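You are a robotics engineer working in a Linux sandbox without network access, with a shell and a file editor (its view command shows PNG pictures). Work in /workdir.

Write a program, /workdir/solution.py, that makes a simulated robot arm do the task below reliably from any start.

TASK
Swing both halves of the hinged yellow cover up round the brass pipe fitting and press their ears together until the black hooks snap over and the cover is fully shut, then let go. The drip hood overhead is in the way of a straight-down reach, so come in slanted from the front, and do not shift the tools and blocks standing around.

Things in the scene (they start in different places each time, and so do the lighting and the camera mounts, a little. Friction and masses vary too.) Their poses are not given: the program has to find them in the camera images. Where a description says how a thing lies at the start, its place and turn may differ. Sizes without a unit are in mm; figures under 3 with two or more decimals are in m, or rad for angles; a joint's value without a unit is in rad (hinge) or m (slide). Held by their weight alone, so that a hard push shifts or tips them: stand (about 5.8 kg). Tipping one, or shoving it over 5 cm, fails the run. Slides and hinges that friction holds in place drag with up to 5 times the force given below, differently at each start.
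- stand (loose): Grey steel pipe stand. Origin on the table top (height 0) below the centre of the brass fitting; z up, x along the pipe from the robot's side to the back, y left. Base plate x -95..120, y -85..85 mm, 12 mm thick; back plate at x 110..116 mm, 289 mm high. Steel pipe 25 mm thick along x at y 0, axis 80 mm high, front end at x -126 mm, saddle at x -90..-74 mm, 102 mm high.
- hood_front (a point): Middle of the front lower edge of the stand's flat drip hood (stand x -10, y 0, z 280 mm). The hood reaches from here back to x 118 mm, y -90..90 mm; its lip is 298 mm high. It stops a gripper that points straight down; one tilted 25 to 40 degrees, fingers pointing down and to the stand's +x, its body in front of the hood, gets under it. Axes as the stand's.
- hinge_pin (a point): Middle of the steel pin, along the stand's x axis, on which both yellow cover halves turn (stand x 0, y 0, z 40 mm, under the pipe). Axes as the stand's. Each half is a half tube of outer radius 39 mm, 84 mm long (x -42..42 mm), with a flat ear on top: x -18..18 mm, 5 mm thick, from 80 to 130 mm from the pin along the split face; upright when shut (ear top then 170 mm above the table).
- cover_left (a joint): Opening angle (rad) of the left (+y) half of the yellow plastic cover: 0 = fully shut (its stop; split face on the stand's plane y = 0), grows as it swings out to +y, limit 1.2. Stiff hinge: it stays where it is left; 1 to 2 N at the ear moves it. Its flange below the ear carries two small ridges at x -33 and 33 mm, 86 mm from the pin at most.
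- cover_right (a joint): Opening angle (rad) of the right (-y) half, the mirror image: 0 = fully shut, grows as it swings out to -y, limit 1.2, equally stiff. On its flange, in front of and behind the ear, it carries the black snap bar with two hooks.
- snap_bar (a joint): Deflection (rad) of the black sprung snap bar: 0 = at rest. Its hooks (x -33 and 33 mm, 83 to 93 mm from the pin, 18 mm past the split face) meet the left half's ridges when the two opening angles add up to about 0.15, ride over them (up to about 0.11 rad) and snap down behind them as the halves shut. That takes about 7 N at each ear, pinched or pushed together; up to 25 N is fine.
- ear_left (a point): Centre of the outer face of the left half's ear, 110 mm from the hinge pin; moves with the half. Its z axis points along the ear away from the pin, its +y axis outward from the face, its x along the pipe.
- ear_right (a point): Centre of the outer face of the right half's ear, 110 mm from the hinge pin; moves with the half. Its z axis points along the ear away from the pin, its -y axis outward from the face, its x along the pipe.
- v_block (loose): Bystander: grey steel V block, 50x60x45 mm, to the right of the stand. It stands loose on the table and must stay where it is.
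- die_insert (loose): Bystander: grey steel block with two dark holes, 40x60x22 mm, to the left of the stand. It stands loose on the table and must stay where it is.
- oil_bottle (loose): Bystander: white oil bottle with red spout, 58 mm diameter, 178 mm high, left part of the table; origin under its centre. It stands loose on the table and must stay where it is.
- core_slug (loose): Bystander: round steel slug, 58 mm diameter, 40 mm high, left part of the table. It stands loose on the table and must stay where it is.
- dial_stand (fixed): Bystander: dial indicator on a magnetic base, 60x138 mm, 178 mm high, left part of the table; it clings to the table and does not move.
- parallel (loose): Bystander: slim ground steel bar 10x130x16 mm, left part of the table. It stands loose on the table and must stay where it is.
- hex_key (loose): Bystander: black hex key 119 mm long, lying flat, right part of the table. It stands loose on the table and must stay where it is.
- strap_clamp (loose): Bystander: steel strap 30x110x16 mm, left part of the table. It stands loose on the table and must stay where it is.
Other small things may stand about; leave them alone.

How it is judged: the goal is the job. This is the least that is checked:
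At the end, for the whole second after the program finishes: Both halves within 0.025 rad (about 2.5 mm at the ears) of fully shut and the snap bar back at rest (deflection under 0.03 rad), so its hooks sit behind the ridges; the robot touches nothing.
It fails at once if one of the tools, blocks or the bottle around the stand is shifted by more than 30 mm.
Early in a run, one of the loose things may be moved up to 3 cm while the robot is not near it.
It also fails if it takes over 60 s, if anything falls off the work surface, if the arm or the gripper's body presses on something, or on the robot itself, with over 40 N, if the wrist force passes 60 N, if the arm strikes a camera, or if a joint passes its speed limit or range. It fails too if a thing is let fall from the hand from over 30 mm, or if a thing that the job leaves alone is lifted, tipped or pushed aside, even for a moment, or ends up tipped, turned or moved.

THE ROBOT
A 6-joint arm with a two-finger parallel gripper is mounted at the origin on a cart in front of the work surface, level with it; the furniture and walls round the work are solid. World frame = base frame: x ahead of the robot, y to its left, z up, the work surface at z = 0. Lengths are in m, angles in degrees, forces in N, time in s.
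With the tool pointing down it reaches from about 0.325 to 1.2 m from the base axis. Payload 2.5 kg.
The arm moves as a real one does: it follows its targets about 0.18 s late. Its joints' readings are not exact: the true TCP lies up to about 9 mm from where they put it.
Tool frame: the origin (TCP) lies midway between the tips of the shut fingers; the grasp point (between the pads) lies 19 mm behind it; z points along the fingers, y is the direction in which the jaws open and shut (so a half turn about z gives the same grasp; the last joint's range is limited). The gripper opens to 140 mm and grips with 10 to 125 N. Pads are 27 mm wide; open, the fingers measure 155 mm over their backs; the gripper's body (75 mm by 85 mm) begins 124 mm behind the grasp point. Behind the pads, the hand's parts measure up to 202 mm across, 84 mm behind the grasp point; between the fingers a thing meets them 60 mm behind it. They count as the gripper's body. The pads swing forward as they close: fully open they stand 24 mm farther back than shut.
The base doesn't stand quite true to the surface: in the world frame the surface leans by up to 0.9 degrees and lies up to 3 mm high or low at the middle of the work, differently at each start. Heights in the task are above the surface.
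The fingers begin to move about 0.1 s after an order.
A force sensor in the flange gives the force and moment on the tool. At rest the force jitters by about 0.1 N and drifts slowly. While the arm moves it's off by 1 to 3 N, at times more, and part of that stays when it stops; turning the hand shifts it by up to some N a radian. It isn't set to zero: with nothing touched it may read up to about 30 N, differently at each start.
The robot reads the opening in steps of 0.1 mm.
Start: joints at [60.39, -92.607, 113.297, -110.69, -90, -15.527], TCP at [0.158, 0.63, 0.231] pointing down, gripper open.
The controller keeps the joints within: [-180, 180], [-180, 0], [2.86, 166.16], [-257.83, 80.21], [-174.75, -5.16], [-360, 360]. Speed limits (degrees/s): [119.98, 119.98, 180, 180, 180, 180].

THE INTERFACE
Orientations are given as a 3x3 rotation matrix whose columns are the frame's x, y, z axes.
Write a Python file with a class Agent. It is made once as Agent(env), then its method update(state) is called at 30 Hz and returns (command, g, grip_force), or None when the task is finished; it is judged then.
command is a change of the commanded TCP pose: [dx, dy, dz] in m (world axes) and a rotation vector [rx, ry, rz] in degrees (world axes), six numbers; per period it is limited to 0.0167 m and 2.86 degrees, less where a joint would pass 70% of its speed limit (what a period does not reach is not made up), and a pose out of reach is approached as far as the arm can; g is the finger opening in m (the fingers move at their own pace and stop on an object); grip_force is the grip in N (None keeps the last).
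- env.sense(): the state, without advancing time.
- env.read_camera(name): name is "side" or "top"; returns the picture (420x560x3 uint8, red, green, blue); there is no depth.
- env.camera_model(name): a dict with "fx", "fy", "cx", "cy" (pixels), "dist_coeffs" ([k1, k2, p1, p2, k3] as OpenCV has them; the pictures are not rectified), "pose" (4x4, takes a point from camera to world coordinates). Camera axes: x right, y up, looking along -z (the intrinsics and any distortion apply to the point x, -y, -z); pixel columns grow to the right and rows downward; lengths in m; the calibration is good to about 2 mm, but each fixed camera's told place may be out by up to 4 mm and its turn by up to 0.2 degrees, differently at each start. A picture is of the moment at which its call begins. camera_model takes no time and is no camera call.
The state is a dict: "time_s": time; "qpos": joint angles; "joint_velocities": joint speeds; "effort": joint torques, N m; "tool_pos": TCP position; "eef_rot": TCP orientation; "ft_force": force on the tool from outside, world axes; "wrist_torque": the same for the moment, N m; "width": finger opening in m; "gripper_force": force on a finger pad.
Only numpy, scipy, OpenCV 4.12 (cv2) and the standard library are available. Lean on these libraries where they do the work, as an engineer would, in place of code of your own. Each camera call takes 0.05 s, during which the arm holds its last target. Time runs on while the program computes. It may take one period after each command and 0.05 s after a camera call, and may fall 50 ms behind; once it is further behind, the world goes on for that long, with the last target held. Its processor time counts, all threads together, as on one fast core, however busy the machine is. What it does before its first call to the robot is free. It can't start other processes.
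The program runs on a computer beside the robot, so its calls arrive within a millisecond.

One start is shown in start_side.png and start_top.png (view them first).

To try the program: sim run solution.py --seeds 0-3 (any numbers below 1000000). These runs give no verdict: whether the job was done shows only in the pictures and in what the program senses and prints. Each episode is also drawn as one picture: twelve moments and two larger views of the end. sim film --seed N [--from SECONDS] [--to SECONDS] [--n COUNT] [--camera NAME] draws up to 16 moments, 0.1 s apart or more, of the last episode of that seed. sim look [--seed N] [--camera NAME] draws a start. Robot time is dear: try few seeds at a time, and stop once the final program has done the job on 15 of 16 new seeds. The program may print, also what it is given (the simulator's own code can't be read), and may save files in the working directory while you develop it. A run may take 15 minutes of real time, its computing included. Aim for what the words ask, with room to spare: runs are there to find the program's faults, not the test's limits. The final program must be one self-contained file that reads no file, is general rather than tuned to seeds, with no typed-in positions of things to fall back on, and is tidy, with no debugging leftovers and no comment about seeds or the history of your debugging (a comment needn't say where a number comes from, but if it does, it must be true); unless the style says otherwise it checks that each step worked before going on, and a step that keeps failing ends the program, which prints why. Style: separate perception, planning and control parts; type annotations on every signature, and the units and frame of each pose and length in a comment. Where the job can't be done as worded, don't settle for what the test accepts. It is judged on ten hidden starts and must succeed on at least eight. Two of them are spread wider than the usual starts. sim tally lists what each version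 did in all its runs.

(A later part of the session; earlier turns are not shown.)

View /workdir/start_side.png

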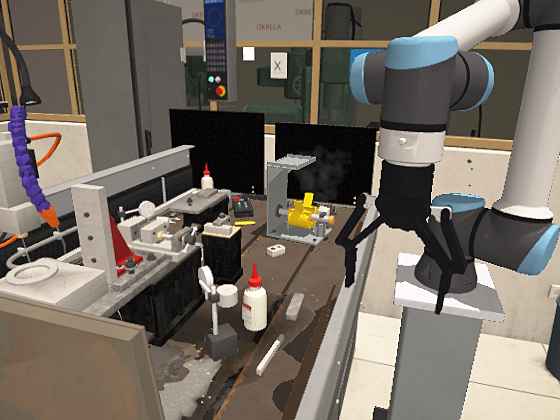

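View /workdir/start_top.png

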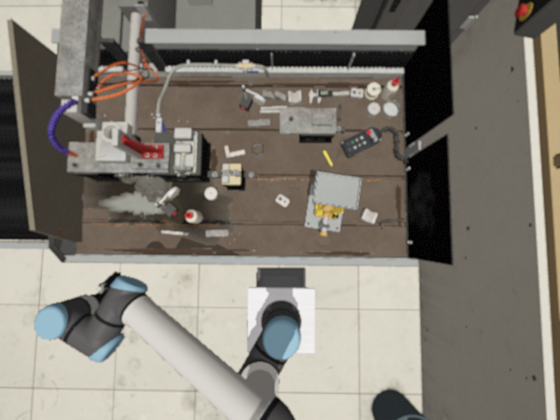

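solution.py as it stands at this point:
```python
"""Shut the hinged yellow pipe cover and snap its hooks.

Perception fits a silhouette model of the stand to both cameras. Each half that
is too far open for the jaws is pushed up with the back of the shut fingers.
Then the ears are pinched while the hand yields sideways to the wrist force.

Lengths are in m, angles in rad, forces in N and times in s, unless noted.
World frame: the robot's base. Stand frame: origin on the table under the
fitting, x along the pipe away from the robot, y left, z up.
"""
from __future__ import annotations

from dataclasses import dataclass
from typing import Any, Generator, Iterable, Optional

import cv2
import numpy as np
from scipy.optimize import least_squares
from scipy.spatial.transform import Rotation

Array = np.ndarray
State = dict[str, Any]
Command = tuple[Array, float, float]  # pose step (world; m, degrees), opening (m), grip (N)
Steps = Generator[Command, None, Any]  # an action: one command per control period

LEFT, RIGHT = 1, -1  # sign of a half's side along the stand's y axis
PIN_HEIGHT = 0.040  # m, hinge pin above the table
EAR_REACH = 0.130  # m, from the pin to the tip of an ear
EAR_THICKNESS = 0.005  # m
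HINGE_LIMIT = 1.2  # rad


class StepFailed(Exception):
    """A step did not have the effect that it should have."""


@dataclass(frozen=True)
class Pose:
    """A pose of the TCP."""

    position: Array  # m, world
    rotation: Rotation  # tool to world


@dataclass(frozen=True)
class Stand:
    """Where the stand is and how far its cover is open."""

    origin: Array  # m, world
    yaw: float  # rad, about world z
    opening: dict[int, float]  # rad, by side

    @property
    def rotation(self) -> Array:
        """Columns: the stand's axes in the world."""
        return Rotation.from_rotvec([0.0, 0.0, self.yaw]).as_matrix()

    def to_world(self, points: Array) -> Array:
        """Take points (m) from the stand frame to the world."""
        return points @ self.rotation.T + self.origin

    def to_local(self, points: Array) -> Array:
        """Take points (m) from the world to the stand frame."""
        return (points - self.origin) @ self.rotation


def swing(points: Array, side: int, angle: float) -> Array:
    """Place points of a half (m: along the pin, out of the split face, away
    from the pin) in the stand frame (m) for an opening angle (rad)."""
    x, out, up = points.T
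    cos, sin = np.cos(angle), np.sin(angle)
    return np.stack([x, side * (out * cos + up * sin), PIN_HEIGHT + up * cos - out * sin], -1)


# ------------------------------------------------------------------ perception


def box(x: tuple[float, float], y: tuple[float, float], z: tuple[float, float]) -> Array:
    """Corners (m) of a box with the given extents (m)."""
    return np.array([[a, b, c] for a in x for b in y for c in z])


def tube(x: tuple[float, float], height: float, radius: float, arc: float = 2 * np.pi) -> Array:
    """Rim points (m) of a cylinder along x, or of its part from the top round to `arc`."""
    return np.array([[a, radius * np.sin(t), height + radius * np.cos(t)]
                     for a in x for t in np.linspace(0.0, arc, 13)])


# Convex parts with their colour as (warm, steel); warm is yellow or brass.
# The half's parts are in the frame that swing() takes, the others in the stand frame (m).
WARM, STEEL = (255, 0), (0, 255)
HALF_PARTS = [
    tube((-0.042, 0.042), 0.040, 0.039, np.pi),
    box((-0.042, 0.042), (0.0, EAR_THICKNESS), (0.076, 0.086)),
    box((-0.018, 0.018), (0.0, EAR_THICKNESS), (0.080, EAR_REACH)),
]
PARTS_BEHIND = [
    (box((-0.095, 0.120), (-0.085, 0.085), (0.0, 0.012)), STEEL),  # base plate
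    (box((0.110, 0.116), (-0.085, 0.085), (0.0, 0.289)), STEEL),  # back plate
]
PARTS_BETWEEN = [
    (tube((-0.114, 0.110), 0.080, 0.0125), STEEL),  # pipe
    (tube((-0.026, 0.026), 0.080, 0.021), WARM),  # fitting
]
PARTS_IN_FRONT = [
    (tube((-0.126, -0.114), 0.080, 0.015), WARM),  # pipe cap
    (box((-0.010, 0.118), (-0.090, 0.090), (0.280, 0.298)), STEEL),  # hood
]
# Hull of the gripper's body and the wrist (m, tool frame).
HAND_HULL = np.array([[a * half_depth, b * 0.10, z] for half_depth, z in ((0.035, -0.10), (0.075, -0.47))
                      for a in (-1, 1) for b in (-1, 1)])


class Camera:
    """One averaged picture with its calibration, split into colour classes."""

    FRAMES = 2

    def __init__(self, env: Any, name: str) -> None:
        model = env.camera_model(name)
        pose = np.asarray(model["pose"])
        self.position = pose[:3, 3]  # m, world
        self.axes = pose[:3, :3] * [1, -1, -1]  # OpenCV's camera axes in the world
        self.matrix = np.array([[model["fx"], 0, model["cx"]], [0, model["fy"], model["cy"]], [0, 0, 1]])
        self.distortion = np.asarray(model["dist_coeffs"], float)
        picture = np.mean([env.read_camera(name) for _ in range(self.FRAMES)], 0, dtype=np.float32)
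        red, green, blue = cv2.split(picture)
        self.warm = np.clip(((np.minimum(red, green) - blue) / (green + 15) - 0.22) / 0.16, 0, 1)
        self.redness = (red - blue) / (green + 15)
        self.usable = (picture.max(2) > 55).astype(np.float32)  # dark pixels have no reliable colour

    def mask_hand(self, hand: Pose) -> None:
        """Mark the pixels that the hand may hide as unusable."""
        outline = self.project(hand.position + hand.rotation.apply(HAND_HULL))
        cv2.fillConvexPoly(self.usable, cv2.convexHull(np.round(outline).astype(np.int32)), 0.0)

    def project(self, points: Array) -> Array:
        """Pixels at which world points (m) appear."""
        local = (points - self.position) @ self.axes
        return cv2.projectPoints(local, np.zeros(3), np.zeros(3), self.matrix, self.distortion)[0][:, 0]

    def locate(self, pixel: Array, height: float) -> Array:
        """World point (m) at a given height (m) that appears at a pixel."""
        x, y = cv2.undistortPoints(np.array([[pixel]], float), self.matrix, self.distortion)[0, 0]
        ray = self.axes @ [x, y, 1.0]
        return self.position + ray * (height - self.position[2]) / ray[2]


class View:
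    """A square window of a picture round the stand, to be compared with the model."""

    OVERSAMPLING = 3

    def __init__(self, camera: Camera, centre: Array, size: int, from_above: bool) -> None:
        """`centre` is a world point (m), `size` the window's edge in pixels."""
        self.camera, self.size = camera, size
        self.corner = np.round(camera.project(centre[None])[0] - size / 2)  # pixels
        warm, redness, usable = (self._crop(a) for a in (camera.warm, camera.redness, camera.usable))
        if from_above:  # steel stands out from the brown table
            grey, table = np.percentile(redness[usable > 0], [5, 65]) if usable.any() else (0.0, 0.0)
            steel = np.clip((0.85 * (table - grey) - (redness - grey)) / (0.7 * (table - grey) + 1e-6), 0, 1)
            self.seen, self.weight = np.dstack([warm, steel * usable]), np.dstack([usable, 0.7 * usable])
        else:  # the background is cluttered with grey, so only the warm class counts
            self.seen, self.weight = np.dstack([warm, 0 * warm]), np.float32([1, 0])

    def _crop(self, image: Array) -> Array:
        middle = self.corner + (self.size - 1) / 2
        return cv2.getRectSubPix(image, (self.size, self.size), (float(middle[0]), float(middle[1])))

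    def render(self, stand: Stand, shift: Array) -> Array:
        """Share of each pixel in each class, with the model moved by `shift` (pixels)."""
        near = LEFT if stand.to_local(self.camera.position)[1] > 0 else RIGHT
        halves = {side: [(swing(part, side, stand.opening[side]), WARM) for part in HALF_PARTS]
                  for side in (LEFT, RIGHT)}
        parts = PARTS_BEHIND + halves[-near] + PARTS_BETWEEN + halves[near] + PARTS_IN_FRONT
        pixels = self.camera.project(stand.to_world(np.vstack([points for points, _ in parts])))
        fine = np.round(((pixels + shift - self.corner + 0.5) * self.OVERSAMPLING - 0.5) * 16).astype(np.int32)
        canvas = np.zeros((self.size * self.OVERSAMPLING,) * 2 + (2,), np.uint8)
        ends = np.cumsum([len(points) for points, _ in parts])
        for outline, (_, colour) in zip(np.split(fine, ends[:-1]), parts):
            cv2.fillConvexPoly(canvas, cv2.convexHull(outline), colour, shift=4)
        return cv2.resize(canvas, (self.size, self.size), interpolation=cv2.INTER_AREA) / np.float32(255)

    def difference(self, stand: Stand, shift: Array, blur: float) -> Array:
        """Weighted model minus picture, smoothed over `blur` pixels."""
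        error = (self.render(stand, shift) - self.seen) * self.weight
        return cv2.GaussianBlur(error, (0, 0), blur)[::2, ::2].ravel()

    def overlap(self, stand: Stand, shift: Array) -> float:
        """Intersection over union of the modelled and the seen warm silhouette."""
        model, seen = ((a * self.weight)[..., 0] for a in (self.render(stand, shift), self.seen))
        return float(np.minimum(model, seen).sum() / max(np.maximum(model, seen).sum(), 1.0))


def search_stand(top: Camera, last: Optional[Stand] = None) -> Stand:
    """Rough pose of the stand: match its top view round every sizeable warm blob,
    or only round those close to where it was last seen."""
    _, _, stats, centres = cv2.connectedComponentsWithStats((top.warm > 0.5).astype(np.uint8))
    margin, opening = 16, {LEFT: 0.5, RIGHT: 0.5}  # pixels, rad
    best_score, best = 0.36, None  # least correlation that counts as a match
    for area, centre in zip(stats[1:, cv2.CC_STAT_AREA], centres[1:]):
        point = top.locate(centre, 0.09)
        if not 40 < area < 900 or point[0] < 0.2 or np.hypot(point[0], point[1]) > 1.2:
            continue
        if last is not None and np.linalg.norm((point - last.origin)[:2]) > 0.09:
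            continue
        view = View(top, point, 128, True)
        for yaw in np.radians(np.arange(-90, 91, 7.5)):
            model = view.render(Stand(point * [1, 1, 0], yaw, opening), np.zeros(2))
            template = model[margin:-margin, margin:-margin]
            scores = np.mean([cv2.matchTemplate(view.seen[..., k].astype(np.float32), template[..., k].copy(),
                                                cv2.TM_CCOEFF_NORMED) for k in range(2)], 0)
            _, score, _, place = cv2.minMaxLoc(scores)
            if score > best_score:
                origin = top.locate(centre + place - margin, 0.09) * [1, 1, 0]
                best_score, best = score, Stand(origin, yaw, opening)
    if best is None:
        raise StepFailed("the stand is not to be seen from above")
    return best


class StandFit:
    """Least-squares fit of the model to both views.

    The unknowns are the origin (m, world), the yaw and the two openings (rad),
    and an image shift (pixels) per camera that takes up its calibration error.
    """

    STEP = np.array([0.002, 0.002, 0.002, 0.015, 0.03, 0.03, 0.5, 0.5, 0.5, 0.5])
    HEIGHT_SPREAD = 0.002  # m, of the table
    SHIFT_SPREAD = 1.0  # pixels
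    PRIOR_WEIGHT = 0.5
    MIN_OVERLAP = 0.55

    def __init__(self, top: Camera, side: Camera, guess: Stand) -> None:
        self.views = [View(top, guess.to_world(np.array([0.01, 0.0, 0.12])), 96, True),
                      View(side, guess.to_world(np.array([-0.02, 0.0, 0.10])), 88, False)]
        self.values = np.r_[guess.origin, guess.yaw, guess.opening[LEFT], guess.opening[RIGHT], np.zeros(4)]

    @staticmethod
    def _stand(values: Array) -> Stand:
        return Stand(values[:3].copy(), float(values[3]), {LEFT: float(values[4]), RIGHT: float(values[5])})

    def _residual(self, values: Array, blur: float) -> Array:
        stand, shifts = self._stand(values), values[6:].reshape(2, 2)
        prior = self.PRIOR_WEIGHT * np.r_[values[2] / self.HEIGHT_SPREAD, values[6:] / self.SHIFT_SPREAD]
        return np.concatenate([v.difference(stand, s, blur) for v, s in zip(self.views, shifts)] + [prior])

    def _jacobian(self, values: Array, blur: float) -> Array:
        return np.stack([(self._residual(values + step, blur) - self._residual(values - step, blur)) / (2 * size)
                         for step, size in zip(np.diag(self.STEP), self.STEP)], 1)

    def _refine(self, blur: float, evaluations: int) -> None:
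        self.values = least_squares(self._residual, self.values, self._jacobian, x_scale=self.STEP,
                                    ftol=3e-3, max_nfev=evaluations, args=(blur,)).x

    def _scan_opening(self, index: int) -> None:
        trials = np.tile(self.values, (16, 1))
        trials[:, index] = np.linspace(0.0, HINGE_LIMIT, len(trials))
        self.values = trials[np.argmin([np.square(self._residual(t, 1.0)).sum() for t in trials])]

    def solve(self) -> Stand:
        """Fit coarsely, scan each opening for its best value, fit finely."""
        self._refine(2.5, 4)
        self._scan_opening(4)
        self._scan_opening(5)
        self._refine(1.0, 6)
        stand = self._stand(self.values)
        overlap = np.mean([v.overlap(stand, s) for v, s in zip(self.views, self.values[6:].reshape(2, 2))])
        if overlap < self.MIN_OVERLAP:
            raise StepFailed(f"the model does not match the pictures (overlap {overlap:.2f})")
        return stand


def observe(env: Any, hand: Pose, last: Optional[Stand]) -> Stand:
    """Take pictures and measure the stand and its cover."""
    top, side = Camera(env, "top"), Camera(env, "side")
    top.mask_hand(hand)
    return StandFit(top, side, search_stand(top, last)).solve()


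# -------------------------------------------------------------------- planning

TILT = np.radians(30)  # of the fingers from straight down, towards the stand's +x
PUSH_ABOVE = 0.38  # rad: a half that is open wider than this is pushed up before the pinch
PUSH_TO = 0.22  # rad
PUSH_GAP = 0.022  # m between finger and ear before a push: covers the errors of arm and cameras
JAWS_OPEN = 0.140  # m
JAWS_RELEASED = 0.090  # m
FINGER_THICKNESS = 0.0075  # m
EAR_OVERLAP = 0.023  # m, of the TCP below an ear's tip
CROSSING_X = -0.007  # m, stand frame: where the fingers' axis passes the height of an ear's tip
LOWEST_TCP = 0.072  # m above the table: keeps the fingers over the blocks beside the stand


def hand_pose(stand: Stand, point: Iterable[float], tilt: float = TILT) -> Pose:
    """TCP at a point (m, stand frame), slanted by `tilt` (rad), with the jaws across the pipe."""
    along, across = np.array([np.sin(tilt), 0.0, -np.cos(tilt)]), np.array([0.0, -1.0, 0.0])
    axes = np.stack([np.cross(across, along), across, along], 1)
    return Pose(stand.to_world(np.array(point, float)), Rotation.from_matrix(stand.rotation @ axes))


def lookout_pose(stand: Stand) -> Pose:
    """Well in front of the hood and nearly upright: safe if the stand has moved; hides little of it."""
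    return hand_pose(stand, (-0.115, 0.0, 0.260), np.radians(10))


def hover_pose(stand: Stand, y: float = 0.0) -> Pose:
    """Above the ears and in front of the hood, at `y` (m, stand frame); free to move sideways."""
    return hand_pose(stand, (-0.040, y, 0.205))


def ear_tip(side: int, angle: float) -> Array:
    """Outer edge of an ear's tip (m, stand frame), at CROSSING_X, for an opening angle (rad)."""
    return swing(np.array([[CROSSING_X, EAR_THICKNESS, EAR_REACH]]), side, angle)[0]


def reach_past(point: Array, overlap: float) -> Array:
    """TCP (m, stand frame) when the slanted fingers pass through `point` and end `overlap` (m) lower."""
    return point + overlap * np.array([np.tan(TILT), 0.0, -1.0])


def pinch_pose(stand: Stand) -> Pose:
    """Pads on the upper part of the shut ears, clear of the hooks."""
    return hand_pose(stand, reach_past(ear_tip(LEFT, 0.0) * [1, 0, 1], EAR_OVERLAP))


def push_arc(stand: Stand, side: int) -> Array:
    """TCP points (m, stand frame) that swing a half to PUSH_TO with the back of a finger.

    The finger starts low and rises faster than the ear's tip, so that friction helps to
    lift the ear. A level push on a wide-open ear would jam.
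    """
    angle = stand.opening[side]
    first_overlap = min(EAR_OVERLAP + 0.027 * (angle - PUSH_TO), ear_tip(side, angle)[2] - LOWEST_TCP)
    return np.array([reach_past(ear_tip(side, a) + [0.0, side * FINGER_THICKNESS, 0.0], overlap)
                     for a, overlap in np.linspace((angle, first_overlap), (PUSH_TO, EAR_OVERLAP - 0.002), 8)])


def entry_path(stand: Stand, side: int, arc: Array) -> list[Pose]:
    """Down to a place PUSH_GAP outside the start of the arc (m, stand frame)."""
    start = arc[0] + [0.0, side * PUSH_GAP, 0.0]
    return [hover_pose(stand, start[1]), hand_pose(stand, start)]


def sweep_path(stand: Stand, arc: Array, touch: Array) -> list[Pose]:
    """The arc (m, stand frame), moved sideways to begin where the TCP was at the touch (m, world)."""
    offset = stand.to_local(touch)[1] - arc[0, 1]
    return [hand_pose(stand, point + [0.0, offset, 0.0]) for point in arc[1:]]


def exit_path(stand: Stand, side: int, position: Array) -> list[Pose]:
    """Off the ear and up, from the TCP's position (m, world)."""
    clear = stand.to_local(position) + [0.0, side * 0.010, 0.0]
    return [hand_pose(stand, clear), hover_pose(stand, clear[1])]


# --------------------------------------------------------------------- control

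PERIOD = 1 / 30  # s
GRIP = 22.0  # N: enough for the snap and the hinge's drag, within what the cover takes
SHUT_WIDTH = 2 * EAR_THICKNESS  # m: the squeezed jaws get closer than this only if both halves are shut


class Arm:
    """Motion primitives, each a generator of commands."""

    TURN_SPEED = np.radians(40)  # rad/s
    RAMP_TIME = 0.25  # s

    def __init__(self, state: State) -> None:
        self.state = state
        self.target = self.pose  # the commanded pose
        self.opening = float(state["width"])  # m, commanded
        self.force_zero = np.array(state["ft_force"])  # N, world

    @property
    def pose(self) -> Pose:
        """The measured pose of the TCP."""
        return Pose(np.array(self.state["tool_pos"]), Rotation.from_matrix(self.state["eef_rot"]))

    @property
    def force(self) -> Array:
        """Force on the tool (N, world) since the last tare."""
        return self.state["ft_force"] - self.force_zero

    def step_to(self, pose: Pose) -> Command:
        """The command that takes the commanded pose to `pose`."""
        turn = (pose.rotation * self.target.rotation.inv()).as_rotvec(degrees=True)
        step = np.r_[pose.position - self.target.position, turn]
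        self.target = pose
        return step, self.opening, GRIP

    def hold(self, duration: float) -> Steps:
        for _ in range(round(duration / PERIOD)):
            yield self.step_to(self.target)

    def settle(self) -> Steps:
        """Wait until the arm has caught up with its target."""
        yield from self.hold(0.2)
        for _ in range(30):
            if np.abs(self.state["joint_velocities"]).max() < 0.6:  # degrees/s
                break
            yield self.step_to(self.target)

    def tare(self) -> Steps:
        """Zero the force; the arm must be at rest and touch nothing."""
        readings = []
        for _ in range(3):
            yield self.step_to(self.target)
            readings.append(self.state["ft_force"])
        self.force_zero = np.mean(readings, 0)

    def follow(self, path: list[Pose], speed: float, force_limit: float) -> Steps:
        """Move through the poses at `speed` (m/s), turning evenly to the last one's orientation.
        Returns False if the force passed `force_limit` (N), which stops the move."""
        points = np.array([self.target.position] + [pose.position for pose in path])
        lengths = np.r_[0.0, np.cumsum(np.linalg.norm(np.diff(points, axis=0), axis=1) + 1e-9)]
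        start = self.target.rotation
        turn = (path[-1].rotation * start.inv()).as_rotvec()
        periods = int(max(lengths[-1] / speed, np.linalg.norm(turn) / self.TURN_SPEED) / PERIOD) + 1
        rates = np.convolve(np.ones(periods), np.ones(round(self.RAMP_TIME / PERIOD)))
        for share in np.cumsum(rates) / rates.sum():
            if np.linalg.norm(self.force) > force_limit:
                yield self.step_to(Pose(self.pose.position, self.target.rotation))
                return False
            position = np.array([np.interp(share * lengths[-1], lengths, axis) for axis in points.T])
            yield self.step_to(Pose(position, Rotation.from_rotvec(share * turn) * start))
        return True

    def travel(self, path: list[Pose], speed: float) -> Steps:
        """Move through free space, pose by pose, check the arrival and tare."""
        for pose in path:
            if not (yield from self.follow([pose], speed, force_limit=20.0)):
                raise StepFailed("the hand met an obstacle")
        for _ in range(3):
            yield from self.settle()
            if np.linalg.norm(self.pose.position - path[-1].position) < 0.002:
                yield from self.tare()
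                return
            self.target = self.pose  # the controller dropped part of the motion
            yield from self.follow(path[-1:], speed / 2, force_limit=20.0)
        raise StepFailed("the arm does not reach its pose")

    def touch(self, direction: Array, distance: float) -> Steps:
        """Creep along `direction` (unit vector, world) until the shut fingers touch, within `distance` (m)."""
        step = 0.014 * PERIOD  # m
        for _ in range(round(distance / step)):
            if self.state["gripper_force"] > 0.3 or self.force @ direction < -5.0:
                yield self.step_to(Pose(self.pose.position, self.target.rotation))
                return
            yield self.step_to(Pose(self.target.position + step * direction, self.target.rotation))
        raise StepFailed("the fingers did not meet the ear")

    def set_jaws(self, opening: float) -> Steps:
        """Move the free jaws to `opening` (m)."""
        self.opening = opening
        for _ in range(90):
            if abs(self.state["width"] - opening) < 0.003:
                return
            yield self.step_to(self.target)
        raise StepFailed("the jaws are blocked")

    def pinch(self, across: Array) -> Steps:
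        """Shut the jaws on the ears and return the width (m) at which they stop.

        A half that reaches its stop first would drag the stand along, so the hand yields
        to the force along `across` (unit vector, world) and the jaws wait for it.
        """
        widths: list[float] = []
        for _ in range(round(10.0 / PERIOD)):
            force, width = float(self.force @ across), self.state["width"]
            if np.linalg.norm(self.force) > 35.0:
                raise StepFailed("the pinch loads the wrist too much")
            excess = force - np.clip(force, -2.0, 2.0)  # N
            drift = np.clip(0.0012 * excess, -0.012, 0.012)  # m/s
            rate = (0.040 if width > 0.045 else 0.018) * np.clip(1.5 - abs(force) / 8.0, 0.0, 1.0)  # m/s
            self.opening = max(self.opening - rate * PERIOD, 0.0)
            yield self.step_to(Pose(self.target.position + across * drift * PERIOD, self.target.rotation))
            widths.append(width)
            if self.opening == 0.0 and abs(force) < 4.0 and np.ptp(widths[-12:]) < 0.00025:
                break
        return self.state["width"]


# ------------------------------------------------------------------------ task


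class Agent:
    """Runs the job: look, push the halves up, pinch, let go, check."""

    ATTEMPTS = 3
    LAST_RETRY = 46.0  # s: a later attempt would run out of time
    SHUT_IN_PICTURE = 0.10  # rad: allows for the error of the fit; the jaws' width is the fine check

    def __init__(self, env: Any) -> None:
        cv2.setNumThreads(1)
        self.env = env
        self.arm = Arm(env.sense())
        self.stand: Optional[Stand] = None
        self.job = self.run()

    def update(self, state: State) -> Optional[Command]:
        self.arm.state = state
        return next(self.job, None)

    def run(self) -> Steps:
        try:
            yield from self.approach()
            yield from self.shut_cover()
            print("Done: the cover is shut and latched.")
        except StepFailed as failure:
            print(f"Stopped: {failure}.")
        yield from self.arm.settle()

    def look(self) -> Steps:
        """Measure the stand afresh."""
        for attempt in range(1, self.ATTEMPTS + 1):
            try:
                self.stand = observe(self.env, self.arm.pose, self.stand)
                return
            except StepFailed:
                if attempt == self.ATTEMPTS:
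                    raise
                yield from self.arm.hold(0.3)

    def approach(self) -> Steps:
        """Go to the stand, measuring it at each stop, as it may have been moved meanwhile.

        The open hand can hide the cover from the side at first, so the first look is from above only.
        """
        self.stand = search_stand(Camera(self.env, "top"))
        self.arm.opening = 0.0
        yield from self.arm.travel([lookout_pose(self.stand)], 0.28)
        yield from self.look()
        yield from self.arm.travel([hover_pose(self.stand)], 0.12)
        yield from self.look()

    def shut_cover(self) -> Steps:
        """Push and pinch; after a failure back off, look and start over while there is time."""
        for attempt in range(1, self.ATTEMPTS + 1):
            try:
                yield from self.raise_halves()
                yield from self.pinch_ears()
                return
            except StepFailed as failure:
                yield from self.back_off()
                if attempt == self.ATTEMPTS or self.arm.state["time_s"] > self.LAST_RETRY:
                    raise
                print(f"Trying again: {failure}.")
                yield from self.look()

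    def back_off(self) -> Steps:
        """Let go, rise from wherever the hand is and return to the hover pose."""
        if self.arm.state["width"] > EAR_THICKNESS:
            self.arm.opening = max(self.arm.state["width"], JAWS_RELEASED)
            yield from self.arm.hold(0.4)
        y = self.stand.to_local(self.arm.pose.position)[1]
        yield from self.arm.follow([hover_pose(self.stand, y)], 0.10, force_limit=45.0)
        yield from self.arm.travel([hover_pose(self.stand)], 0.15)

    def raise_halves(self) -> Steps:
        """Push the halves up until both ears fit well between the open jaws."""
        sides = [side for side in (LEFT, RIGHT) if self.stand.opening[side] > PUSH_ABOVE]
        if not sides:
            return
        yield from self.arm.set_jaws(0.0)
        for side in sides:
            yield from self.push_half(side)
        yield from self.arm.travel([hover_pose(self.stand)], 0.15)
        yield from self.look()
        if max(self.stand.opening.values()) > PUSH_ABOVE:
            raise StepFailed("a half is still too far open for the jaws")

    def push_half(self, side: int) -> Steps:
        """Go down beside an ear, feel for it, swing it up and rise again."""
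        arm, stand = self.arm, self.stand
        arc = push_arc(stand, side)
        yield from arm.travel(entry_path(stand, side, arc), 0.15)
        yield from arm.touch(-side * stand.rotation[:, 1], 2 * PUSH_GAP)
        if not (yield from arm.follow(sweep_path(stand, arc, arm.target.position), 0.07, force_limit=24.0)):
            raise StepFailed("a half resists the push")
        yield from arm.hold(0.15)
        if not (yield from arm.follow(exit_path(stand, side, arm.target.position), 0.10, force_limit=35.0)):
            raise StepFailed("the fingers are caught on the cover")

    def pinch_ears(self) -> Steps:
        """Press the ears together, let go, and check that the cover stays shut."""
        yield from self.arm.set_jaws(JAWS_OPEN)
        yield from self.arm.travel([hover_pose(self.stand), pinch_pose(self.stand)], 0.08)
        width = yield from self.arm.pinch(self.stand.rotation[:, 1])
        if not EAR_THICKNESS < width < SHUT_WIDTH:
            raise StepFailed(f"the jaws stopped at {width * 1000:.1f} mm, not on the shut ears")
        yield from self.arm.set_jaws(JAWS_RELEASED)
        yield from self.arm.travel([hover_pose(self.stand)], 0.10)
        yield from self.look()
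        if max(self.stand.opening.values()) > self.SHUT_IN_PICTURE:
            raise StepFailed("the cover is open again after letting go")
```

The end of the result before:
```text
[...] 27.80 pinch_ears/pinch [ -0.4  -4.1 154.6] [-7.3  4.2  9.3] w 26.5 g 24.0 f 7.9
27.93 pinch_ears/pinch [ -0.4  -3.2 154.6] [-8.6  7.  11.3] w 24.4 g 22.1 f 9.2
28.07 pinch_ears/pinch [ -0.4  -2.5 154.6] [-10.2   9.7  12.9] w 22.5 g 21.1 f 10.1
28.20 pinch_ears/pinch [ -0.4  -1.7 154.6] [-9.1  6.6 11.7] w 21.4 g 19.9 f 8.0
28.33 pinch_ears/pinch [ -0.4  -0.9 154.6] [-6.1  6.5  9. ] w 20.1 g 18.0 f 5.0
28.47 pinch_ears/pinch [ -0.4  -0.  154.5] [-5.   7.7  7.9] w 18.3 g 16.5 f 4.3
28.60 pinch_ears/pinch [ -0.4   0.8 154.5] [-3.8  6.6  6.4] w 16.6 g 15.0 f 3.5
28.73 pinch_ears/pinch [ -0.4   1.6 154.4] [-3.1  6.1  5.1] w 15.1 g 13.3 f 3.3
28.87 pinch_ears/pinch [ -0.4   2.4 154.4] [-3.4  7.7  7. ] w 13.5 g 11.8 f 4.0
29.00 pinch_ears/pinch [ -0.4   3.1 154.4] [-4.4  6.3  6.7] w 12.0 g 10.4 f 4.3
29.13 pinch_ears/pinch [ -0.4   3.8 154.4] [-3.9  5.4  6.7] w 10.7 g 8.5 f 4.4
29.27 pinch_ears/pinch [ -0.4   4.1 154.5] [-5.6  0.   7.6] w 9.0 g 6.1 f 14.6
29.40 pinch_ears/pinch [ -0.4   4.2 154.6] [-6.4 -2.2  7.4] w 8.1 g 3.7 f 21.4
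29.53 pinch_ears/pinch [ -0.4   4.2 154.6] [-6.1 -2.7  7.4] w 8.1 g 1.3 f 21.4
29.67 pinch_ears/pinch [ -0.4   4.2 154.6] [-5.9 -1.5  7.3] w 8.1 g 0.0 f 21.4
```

```bash
cd /workdir; python - <<'E'
s=open('solution.py').read()
def rep(a,b):
    global s
    assert s.count(a)==1,(a,s.count(a)); s=s.replace(a,b)
rep('''            print("Done: the cover is shut and latched.")
''','')
rep('''            raise StepFailed("the cover is open again after letting go")
''','''            raise StepFailed("the cover is open again after letting go")
        print(f"Done: the ears were pinched to {width * 1000:.1f} mm and stay shut (seen at "
              f"{self.stand.opening[LEFT]:.2f} and {self.stand.opening[RIGHT]:.2f} rad).")
''')
rep("    def hold(self, duration: float) -> Steps:\n",'    def hold(self, duration: float) -> Steps:\n        """Keep the target for `duration` (s)."""\n')
rep("    def run(self) -> Steps:\n",'    def run(self) -> Steps:\n        """The whole job; says why if it has to stop."""\n')
rep("the pixels that the hand","the pixels that the hand") if False else None
open('solution.py','w').write(s)
E
sed -n '/^# ---* planning/,$p' solution.py; sim run solution.py --seeds 100-107
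```

```text
# -------------------------------------------------------------------- planning

TILT = np.radians(30)  # of the fingers from straight down, towards the stand's +x
PUSH_ABOVE = 0.38  # rad: a half that is open wider than this is pushed up before the pinch
PUSH_TO = 0.22  # rad
PUSH_GAP = 0.022  # m between finger and ear before a push: covers the errors of arm and cameras
JAWS_OPEN = 0.140  # m
JAWS_RELEASED = 0.090  # m
FINGER_THICKNESS = 0.0075  # m
EAR_OVERLAP = 0.023  # m, of the TCP below an ear's tip
CROSSING_X = -0.007  # m, stand frame: where the fingers' axis passes the height of an ear's tip
LOWEST_TCP = 0.072  # m above the table: keeps the fingers over the blocks beside the stand


def hand_pose(stand: Stand, point: Iterable[float], tilt: float = TILT) -> Pose:
    """TCP at a point (m, stand frame), slanted by `tilt` (rad), with the jaws across the pipe."""
    along, across = np.array([np.sin(tilt), 0.0, -np.cos(tilt)]), np.array([0.0, -1.0, 0.0])
    axes = np.stack([np.cross(across, along), across, along], 1)
    return Pose(stand.to_world(np.array(point, float)), Rotation.from_matrix(stand.rotation @ axes))


def lookout_pose(stand: Stand) -> Pose:
    """Well in front of the hood and nearly upright: safe if the stand has moved; hides little of it."""
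    return hand_pose(stand, (-0.115, 0.0, 0.260), np.radians(10))


def hover_pose(stand: Stand, y: float = 0.0) -> Pose:
    """Above the ears and in front of the hood, at `y` (m, stand frame); free to move sideways."""
    return hand_pose(stand, (-0.040, y, 0.205))


def ear_tip(side: int, angle: float) -> Array:
    """Outer edge of an ear's tip (m, stand frame), at CROSSING_X, for an opening angle (rad)."""
    return swing(np.array([[CROSSING_X, EAR_THICKNESS, EAR_REACH]]), side, angle)[0]


def reach_past(point: Array, overlap: float) -> Array:
    """TCP (m, stand frame) when the slanted fingers pass through `point` and end `overlap` (m) lower."""
    return point + overlap * np.array([np.tan(TILT), 0.0, -1.0])


def pinch_pose(stand: Stand) -> Pose:
    """Pads on the upper part of the shut ears, clear of the hooks."""
    return hand_pose(stand, reach_past(ear_tip(LEFT, 0.0) * [1, 0, 1], EAR_OVERLAP))


def push_arc(stand: Stand, side: int) -> Array:
    """TCP points (m, stand frame) that swing a half to PUSH_TO with the back of a finger.

    The finger starts low and rises faster than the ear's tip, so that friction helps to
    lift the ear. A level push on a wide-open ear would jam.
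    """
    angle = stand.opening[side]
    first_overlap = min(EAR_OVERLAP + 0.027 * (angle - PUSH_TO), ear_tip(side, angle)[2] - LOWEST_TCP)
    return np.array([reach_past(ear_tip(side, a) + [0.0, side * FINGER_THICKNESS, 0.0], overlap)
                     for a, overlap in np.linspace((angle, first_overlap), (PUSH_TO, EAR_OVERLAP - 0.002), 8)])


def entry_path(stand: Stand, side: int, arc: Array) -> list[Pose]:
    """Down to a place PUSH_GAP outside the start of the arc (m, stand frame)."""
    start = arc[0] + [0.0, side * PUSH_GAP, 0.0]
    return [hover_pose(stand, start[1]), hand_pose(stand, start)]


def sweep_path(stand: Stand, arc: Array, touch: Array) -> list[Pose]:
    """The arc (m, stand frame), moved sideways to begin where the TCP was at the touch (m, world)."""
    offset = stand.to_local(touch)[1] - arc[0, 1]
    return [hand_pose(stand, point + [0.0, offset, 0.0]) for point in arc[1:]]


def exit_path(stand: Stand, side: int, position: Array) -> list[Pose]:
    """Off the ear and up, from the TCP's position (m, world)."""
    clear = stand.to_local(position) + [0.0, side * 0.010, 0.0]
    return [hand_pose(stand, clear), hover_pose(stand, clear[1])]


# --------------------------------------------------------------------- control

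PERIOD = 1 / 30  # s
GRIP = 22.0  # N: enough for the snap and the hinge's drag, within what the cover takes
SHUT_WIDTH = 2 * EAR_THICKNESS  # m: the squeezed jaws get closer than this only if both halves are shut


class Arm:
    """Motion primitives, each a generator of commands."""

    TURN_SPEED = np.radians(40)  # rad/s
    RAMP_TIME = 0.25  # s

    def __init__(self, state: State) -> None:
        self.state = state
        self.target = self.pose  # the commanded pose
        self.opening = float(state["width"])  # m, commanded
        self.force_zero = np.array(state["ft_force"])  # N, world

    @property
    def pose(self) -> Pose:
        """The measured pose of the TCP."""
        return Pose(np.array(self.state["tool_pos"]), Rotation.from_matrix(self.state["eef_rot"]))

    @property
    def force(self) -> Array:
        """Force on the tool (N, world) since the last tare."""
        return self.state["ft_force"] - self.force_zero

    def step_to(self, pose: Pose) -> Command:
        """The command that takes the commanded pose to `pose`."""
        turn = (pose.rotation * self.target.rotation.inv()).as_rotvec(degrees=True)
        step = np.r_[pose.position - self.target.position, turn]
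        self.target = pose
        return step, self.opening, GRIP

    def hold(self, duration: float) -> Steps:
        """Keep the target for `duration` (s)."""
        for _ in range(round(duration / PERIOD)):
            yield self.step_to(self.target)

    def settle(self) -> Steps:
        """Wait until the arm has caught up with its target."""
        yield from self.hold(0.2)
        for _ in range(30):
            if np.abs(self.state["joint_velocities"]).max() < 0.6:  # degrees/s
                break
            yield self.step_to(self.target)

    def tare(self) -> Steps:
        """Zero the force; the arm must be at rest and touch nothing."""
        readings = []
        for _ in range(3):
            yield self.step_to(self.target)
            readings.append(self.state["ft_force"])
        self.force_zero = np.mean(readings, 0)

    def follow(self, path: list[Pose], speed: float, force_limit: float) -> Steps:
        """Move through the poses at `speed` (m/s), turning evenly to the last one's orientation.
        Returns False if the force passed `force_limit` (N), which stops the move."""
        points = np.array([self.target.position] + [pose.position for pose in path])
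        lengths = np.r_[0.0, np.cumsum(np.linalg.norm(np.diff(points, axis=0), axis=1) + 1e-9)]
        start = self.target.rotation
        turn = (path[-1].rotation * start.inv()).as_rotvec()
        periods = int(max(lengths[-1] / speed, np.linalg.norm(turn) / self.TURN_SPEED) / PERIOD) + 1
        rates = np.convolve(np.ones(periods), np.ones(round(self.RAMP_TIME / PERIOD)))
        for share in np.cumsum(rates) / rates.sum():
            if np.linalg.norm(self.force) > force_limit:
                yield self.step_to(Pose(self.pose.position, self.target.rotation))
                return False
            position = np.array([np.interp(share * lengths[-1], lengths, axis) for axis in points.T])
            yield self.step_to(Pose(position, Rotation.from_rotvec(share * turn) * start))
        return True

    def travel(self, path: list[Pose], speed: float) -> Steps:
        """Move through free space, pose by pose, check the arrival and tare."""
        for pose in path:
            if not (yield from self.follow([pose], speed, force_limit=20.0)):
                raise StepFailed("the hand met an obstacle")
        for _ in range(3):
            yield from self.settle()
            if np.linalg.norm(self.pose.position - path[-1].position) < 0.002:
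                yield from self.tare()
                return
            self.target = self.pose  # the controller dropped part of the motion
            yield from self.follow(path[-1:], speed / 2, force_limit=20.0)
        raise StepFailed("the arm does not reach its pose")

    def touch(self, direction: Array, distance: float) -> Steps:
        """Creep along `direction` (unit vector, world) until the shut fingers touch, within `distance` (m)."""
        step = 0.014 * PERIOD  # m
        for _ in range(round(distance / step)):
            if self.state["gripper_force"] > 0.3 or self.force @ direction < -5.0:
                yield self.step_to(Pose(self.pose.position, self.target.rotation))
                return
            yield self.step_to(Pose(self.target.position + step * direction, self.target.rotation))
        raise StepFailed("the fingers did not meet the ear")

    def set_jaws(self, opening: float) -> Steps:
        """Move the free jaws to `opening` (m)."""
        self.opening = opening
        for _ in range(90):
            if abs(self.state["width"] - opening) < 0.003:
                return
            yield self.step_to(self.target)
        raise StepFailed("the jaws are blocked")

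    def pinch(self, across: Array) -> Steps:
        """Shut the jaws on the ears and return the width (m) at which they stop.

        A half that reaches its stop first would drag the stand along, so the hand yields
        to the force along `across` (unit vector, world) and the jaws wait for it.
        """
        widths: list[float] = []
        for _ in range(round(10.0 / PERIOD)):
            force, width = float(self.force @ across), self.state["width"]
            if np.linalg.norm(self.force) > 35.0:
                raise StepFailed("the pinch loads the wrist too much")
            excess = force - np.clip(force, -2.0, 2.0)  # N
            drift = np.clip(0.0012 * excess, -0.012, 0.012)  # m/s
            rate = (0.040 if width > 0.045 else 0.018) * np.clip(1.5 - abs(force) / 8.0, 0.0, 1.0)  # m/s
            self.opening = max(self.opening - rate * PERIOD, 0.0)
            yield self.step_to(Pose(self.target.position + across * drift * PERIOD, self.target.rotation))
            widths.append(width)
            if self.opening == 0.0 and abs(force) < 4.0 and np.ptp(widths[-12:]) < 0.00025:
                break
        return self.state["width"]


# ------------------------------------------------------------------------ task


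class Agent:
    """Runs the job: look, push the halves up, pinch, let go, check."""

    ATTEMPTS = 3
    LAST_RETRY = 46.0  # s: a later attempt would run out of time
    SHUT_IN_PICTURE = 0.10  # rad: allows for the error of the fit; the jaws' width is the fine check

    def __init__(self, env: Any) -> None:
        cv2.setNumThreads(1)
        self.env = env
        self.arm = Arm(env.sense())
        self.stand: Optional[Stand] = None
        self.job = self.run()

    def update(self, state: State) -> Optional[Command]:
        self.arm.state = state
        return next(self.job, None)

    def run(self) -> Steps:
        """The whole job; says why if it has to stop."""
        try:
            yield from self.approach()
            yield from self.shut_cover()
        except StepFailed as failure:
            print(f"Stopped: {failure}.")
        yield from self.arm.settle()

    def look(self) -> Steps:
        """Measure the stand afresh."""
        for attempt in range(1, self.ATTEMPTS + 1):
            try:
                self.stand = observe(self.env, self.arm.pose, self.stand)
                return
            except StepFailed:
                if attempt == self.ATTEMPTS:
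                    raise
                yield from self.arm.hold(0.3)

    def approach(self) -> Steps:
        """Go to the stand, measuring it at each stop, as it may have been moved meanwhile.

        The open hand can hide the cover from the side at first, so the first look is from above only.
        """
        self.stand = search_stand(Camera(self.env, "top"))
        self.arm.opening = 0.0
        yield from self.arm.travel([lookout_pose(self.stand)], 0.28)
        yield from self.look()
        yield from self.arm.travel([hover_pose(self.stand)], 0.12)
        yield from self.look()

    def shut_cover(self) -> Steps:
        """Push and pinch; after a failure back off, look and start over while there is time."""
        for attempt in range(1, self.ATTEMPTS + 1):
            try:
                yield from self.raise_halves()
                yield from self.pinch_ears()
                return
            except StepFailed as failure:
                yield from self.back_off()
                if attempt == self.ATTEMPTS or self.arm.state["time_s"] > self.LAST_RETRY:
                    raise
                print(f"Trying again: {failure}.")
                yield from self.look()

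    def back_off(self) -> Steps:
        """Let go, rise from wherever the hand is and return to the hover pose."""
        if self.arm.state["width"] > EAR_THICKNESS:
            self.arm.opening = max(self.arm.state["width"], JAWS_RELEASED)
            yield from self.arm.hold(0.4)
        y = self.stand.to_local(self.arm.pose.position)[1]
        yield from self.arm.follow([hover_pose(self.stand, y)], 0.10, force_limit=45.0)
        yield from self.arm.travel([hover_pose(self.stand)], 0.15)

    def raise_halves(self) -> Steps:
        """Push the halves up until both ears fit well between the open jaws."""
        sides = [side for side in (LEFT, RIGHT) if self.stand.opening[side] > PUSH_ABOVE]
        if not sides:
            return
        yield from self.arm.set_jaws(0.0)
        for side in sides:
            yield from self.push_half(side)
        yield from self.arm.travel([hover_pose(self.stand)], 0.15)
        yield from self.look()
        if max(self.stand.opening.values()) > PUSH_ABOVE:
            raise StepFailed("a half is still too far open for the jaws")

    def push_half(self, side: int) -> Steps:
        """Go down beside an ear, feel for it, swing it up and rise again."""
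        arm, stand = self.arm, self.stand
        arc = push_arc(stand, side)
        yield from arm.travel(entry_path(stand, side, arc), 0.15)
        yield from arm.touch(-side * stand.rotation[:, 1], 2 * PUSH_GAP)
        if not (yield from arm.follow(sweep_path(stand, arc, arm.target.position), 0.07, force_limit=24.0)):
            raise StepFailed("a half resists the push")
        yield from arm.hold(0.15)
        if not (yield from arm.follow(exit_path(stand, side, arm.target.position), 0.10, force_limit=35.0)):
            raise StepFailed("the fingers are caught on the cover")

    def pinch_ears(self) -> Steps:
        """Press the ears together, let go, and check that the cover stays shut."""
        yield from self.arm.set_jaws(JAWS_OPEN)
        yield from self.arm.travel([hover_pose(self.stand), pinch_pose(self.stand)], 0.08)
        width = yield from self.arm.pinch(self.stand.rotation[:, 1])
        if not EAR_THICKNESS < width < SHUT_WIDTH:
            raise StepFailed(f"the jaws stopped at {width * 1000:.1f} mm, not on the shut ears")
        yield from self.arm.set_jaws(JAWS_RELEASED)
        yield from self.arm.travel([hover_pose(self.stand)], 0.10)
        yield from self.look()
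        if max(self.stand.opening.values()) > self.SHUT_IN_PICTURE:
            raise StepFailed("the cover is open again after letting go")
        print(f"Done: the ears were pinched to {width * 1000:.1f} mm and stay shut (seen at "
              f"{self.stand.opening[LEFT]:.2f} and {self.stand.opening[RIGHT]:.2f} rad).")
seed 100: ran (33.15 s, 1.22 s of it while the program computed)
  peaks (forces smoothed over 0.04 s; joint_speed as a share of its limit): {'wrist_N': 13.93, 'joint_speed': 0.38}
  printed:
    Done: the ears were pinched to 8.4 mm and stay shut (seen at -0.04 and -0.04 rad).
seed 101: ran (33.57 s, 1.31 s of it while the program computed)
  peaks (forces smoothed over 0.04 s; joint_speed as a share of its limit): {'wrist_N': 12.66, 'joint_speed': 0.41}
  printed:
    Done: the ears were pinched to 8.2 mm and stay shut (seen at -0.08 and -0.01 rad).
seed 102: ran (32.52 s, 1.25 s of it while the program computed)
  peaks (forces smoothed over 0.04 s; joint_speed as a share of its limit): {'wrist_N': 14.25, 'joint_speed': 0.39}
  printed:
    Done: the ears were pinched to 8.2 mm and stay shut (seen at -0.04 and -0.03 rad).
seed 103: ran (32.33 s, 1.17 s of it while the program computed)
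  peaks (forces smoothed over 0.04 s; joint_speed as a share of its limit): {'wrist_N': 19.46, 'joint_speed': 0.49}
  printed:
    Done: the ears were pinched to 8.2 mm and stay shut (seen at -0.04 and -0.10 rad).
seed 104: ran (33.21 s, 1.21 s of it while the program computed)
  peaks (forces smoothed over 0.04 s; joint_speed as a share of its limit): {'wrist_N': 11.95, 'joint_speed': 0.35}
  printed:
    Done: the ears were pinched to 8.2 mm and stay shut (seen at -0.03 and -0.05 rad).
seed 105: ran (31.85 s, 1.28 s of it while the program computed)
  peaks (forces smoothed over 0.04 s; joint_speed as a share of its limit): {'wrist_N': 13.01, 'joint_speed': 0.34}
  printed:
    Done: the ears were pinched to 8.4 mm and stay shut (seen at -0.05 and -0.03 rad).
seed 106: ran (32.87 s, 1.13 s of it while the program computed)
  peaks (forces smoothed over 0.04 s; joint_speed as a share of its limit): {'wrist_N': 21.25, 'joint_speed': 0.39}
  printed:
    Done: the ears were pinched to 8.4 mm and stay shut (seen at -0.09 and -0.01 rad).
seed 107: ran (33.22 s, 1.25 s of it while the program computed)
  peaks (forces smoothed over 0.04 s; joint_speed as a share of its limit): {'wrist_N': 14.82, 'joint_speed': 0.42}
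  printed:
    Done: the ears were pinched to 8.2 mm and stay shut (seen at -0.06 and -0.01 rad).
seed 100 drawn, picture: /workdir/pics/film_30_100.png
seed 101 drawn, picture: /workdir/pics/film_30_101.png
seed 102 drawn, picture: /workdir/pics/film_30_102.png
seed 103 drawn, picture: /workdir/pics/film_30_103.png
seed 104 drawn, picture: /workdir/pics/film_30_104.png
seed 105 drawn, picture: /workdir/pics/film_30_105.png
seed 106 drawn, picture: /workdir/pics/film_30_106.png
seed 107 drawn, picture: /workdir/pics/film_30_107.png
8 run
```

```bash
cd /workdir; sim run solution.py --seeds 108-115 | grep -v drawn; sim tally
```

View /workdir/pics/film_30_103.png

```text
seed 108: ran (33.99 s, 1.26 s of it while the program computed)
  peaks (forces smoothed over 0.04 s; joint_speed as a share of its limit): {'wrist_N': 15.43, 'joint_speed': 0.36}
  printed:
    Done: the ears were pinched to 8.5 mm and stay shut (seen at -0.06 and -0.03 rad).
seed 109: ran (33.55 s, 1.28 s of it while the program computed)
  peaks (forces smoothed over 0.04 s; joint_speed as a share of its limit): {'wrist_N': 11.48, 'joint_speed': 0.37}
  printed:
    Done: the ears were pinched to 8.4 mm and stay shut (seen at -0.07 and 0.00 rad).
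seed 110: ran (32.49 s, 1.26 s of it while the program computed)
  peaks (forces smoothed over 0.04 s; joint_speed as a share of its limit): {'wrist_N': 13.32, 'joint_speed': 0.38}
  printed:
    Done: the ears were pinched to 8.4 mm and stay shut (seen at -0.05 and -0.01 rad).
seed 111: ran (32.27 s, 1.27 s of it while the program computed)
  peaks (forces smoothed over 0.04 s; joint_speed as a share of its limit): {'wrist_N': 28.48, 'joint_speed': 0.47}
  printed:
    Done: the ears were pinched to 8.4 mm and stay shut (seen at -0.10 and -0.01 rad).
seed 112: ran (32.36 s, 1.12 s of it while the program computed)
  peaks (forces smoothed over 0.04 s; joint_speed as a share of its limit): {'wrist_N': 17.48, 'joint_speed': 0.42}
  printed:
    Done: the ears were pinched to 8.4 mm and stay shut (seen at -0.09 and -0.00 rad).
seed 113: ran (33.59 s, 1.09 s of it while the program computed)
  peaks (forces smoothed over 0.04 s; joint_speed as a share of its limit): {'wrist_N': 18.3, 'joint_speed': 0.47}
  printed:
    Done: the ears were pinched to 8.4 mm and stay shut (seen at -0.04 and -0.07 rad).
seed 114: ran (32.67 s, 1.21 s of it while the program computed)
  peaks (forces smoothed over 0.04 s; joint_speed as a share of its limit): {'wrist_N': 16.01, 'joint_speed': 0.44}
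  printed:
    Done: the ears were pinched to 8.4 mm and stay shut (seen at -0.08 and -0.01 rad).
seed 115: ran (32.04 s, 1.21 s of it while the program computed)
  peaks (forces smoothed over 0.04 s; joint_speed as a share of its limit): {'wrist_N': 14.93, 'joint_speed': 0.4}
  printed:
    Done: the ears were pinched to 8.2 mm and stay shut (seen at -0.05 and -0.02 rad).
8 run
version 1, probe.py: 12 runs, on seeds 0-11; peak wrist force 0 N, highest fall 0 mm, largest shift of a thing to be left alone 0 mm
version 2, dev.py: 1 runs, on seeds 0; peak wrist force 17 N, highest fall 0 mm, largest shift of a thing to be left alone 0 mm
version 3, dev.py: 4 runs, on seeds 4-7; peak wrist force 31 N, highest fall 0 mm, largest shift of a thing to be left alone 0 mm
version 4, dev.py: 3 runs, on seeds 5-7; peak wrist force 17 N, highest fall 0 mm, largest shift of a thing to be left alone 0 mm
version 5, dev.py: 1 runs, on seeds 5; peak wrist force 23 N, highest fall 0 mm, largest shift of a thing to be left alone 0 mm
version 6, dev.py: 1 runs, on seeds 6; peak wrist force 19 N, highest fall 0 mm, largest shift of a thing to be left alone 0 mm
version 7, solution.py as it stands: 16 runs, on seeds 100-115; peak wrist force 28 N, highest fall 0 mm, largest shift of a thing to be left alone 0 mm
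```

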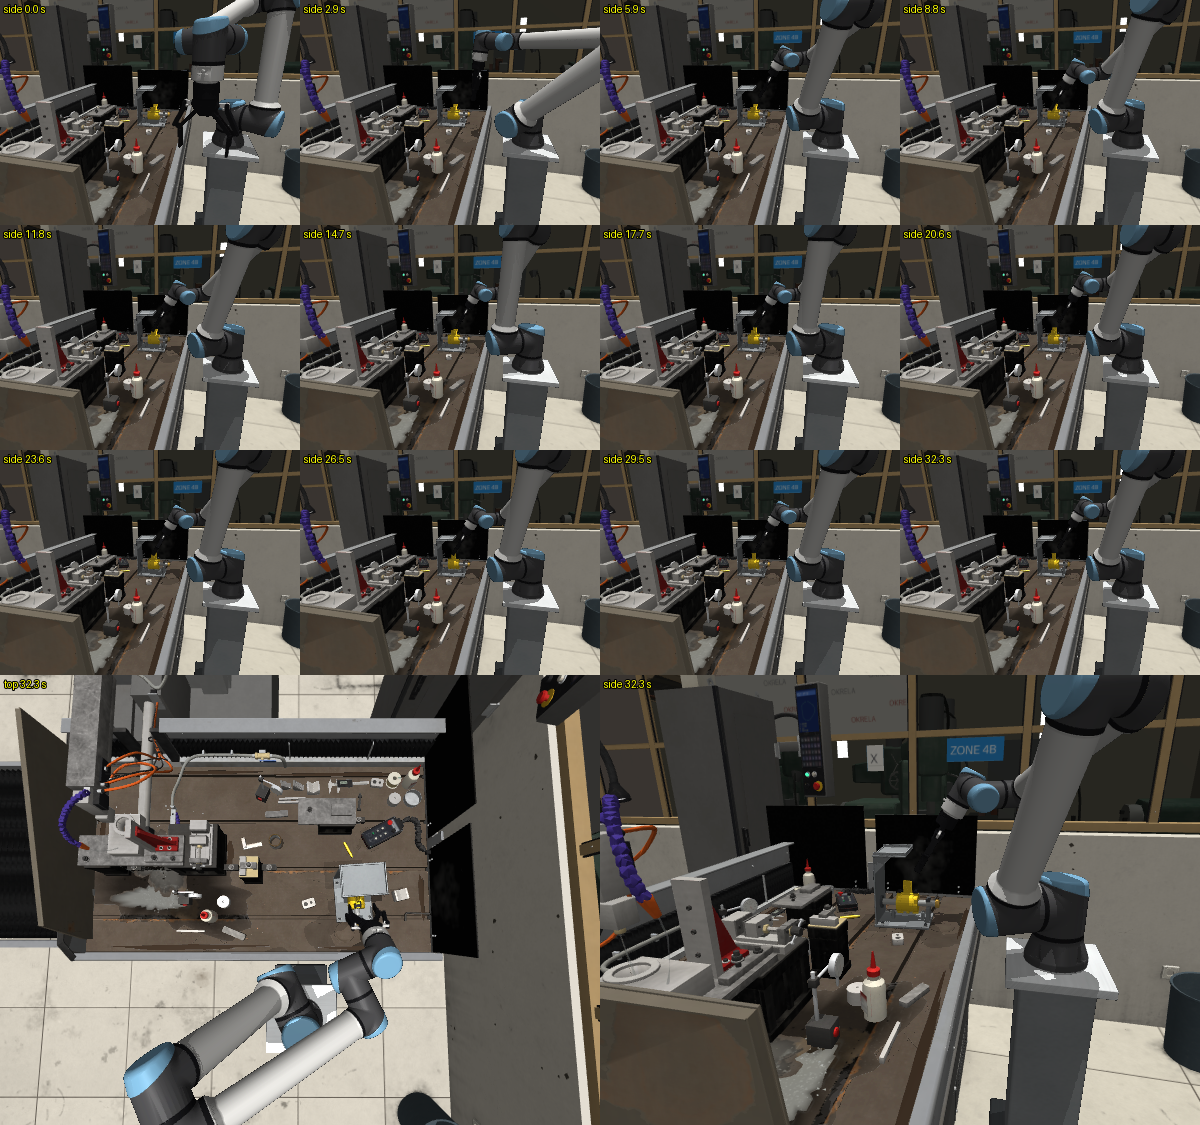

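View /workdir/pics/film_38_111.png

```bash
cd /workdir; ls pics | grep 111; mkdir -p dev; mv bias.py crop.py dev.py fk.py head.py hooks.py ik.py probe.py show.py st.py tp.py c?.png data logs dev/; rm -rf __pycache__; ls
```

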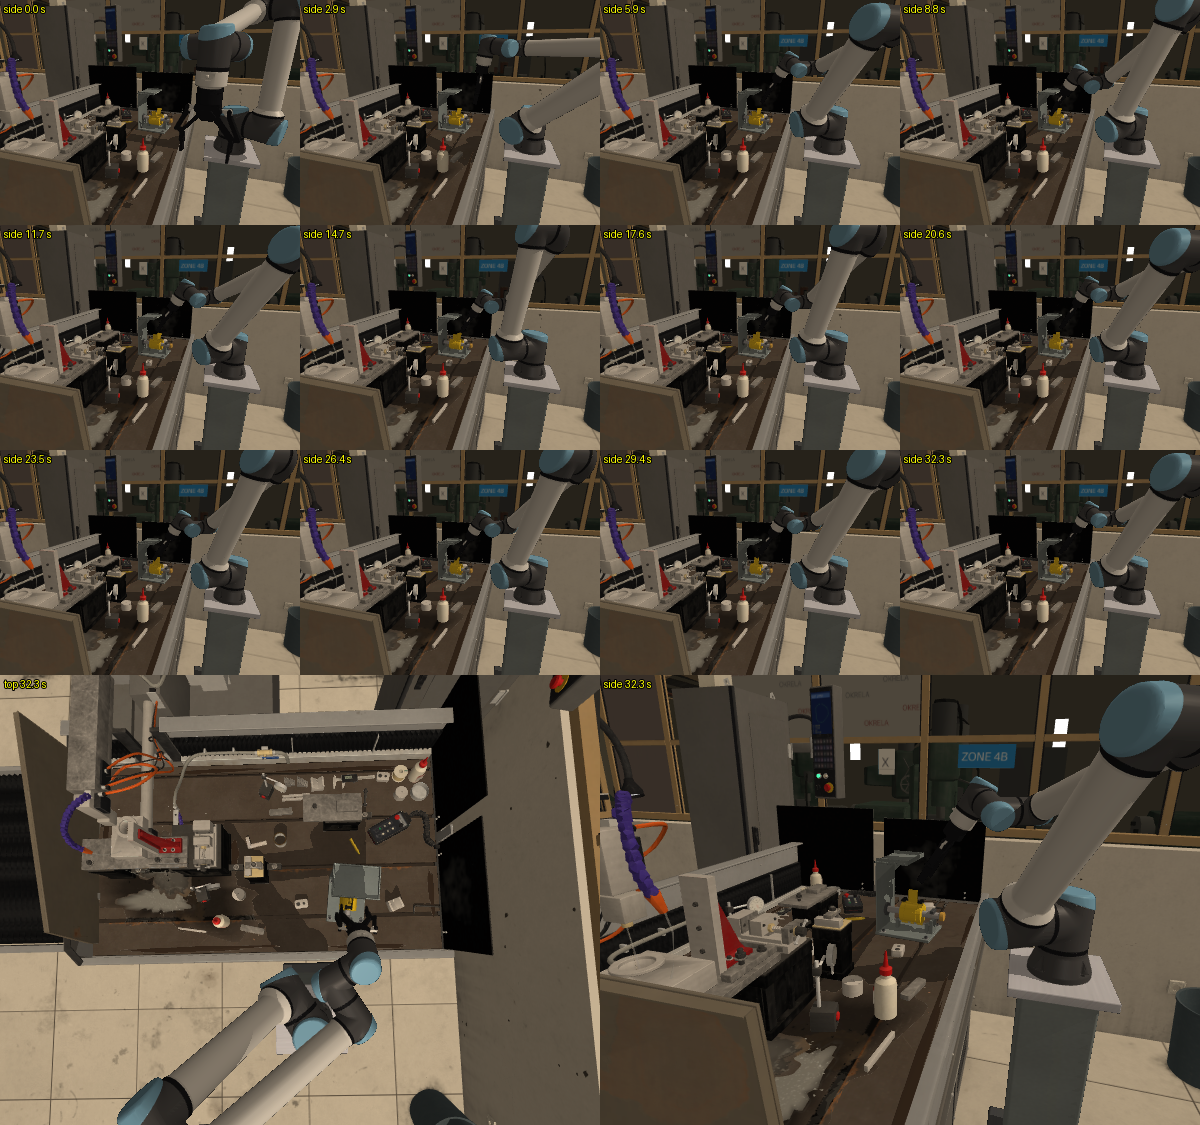

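```text
film_38_111.png
dev
pics
solution.py
start_side.png
start_top.png
```

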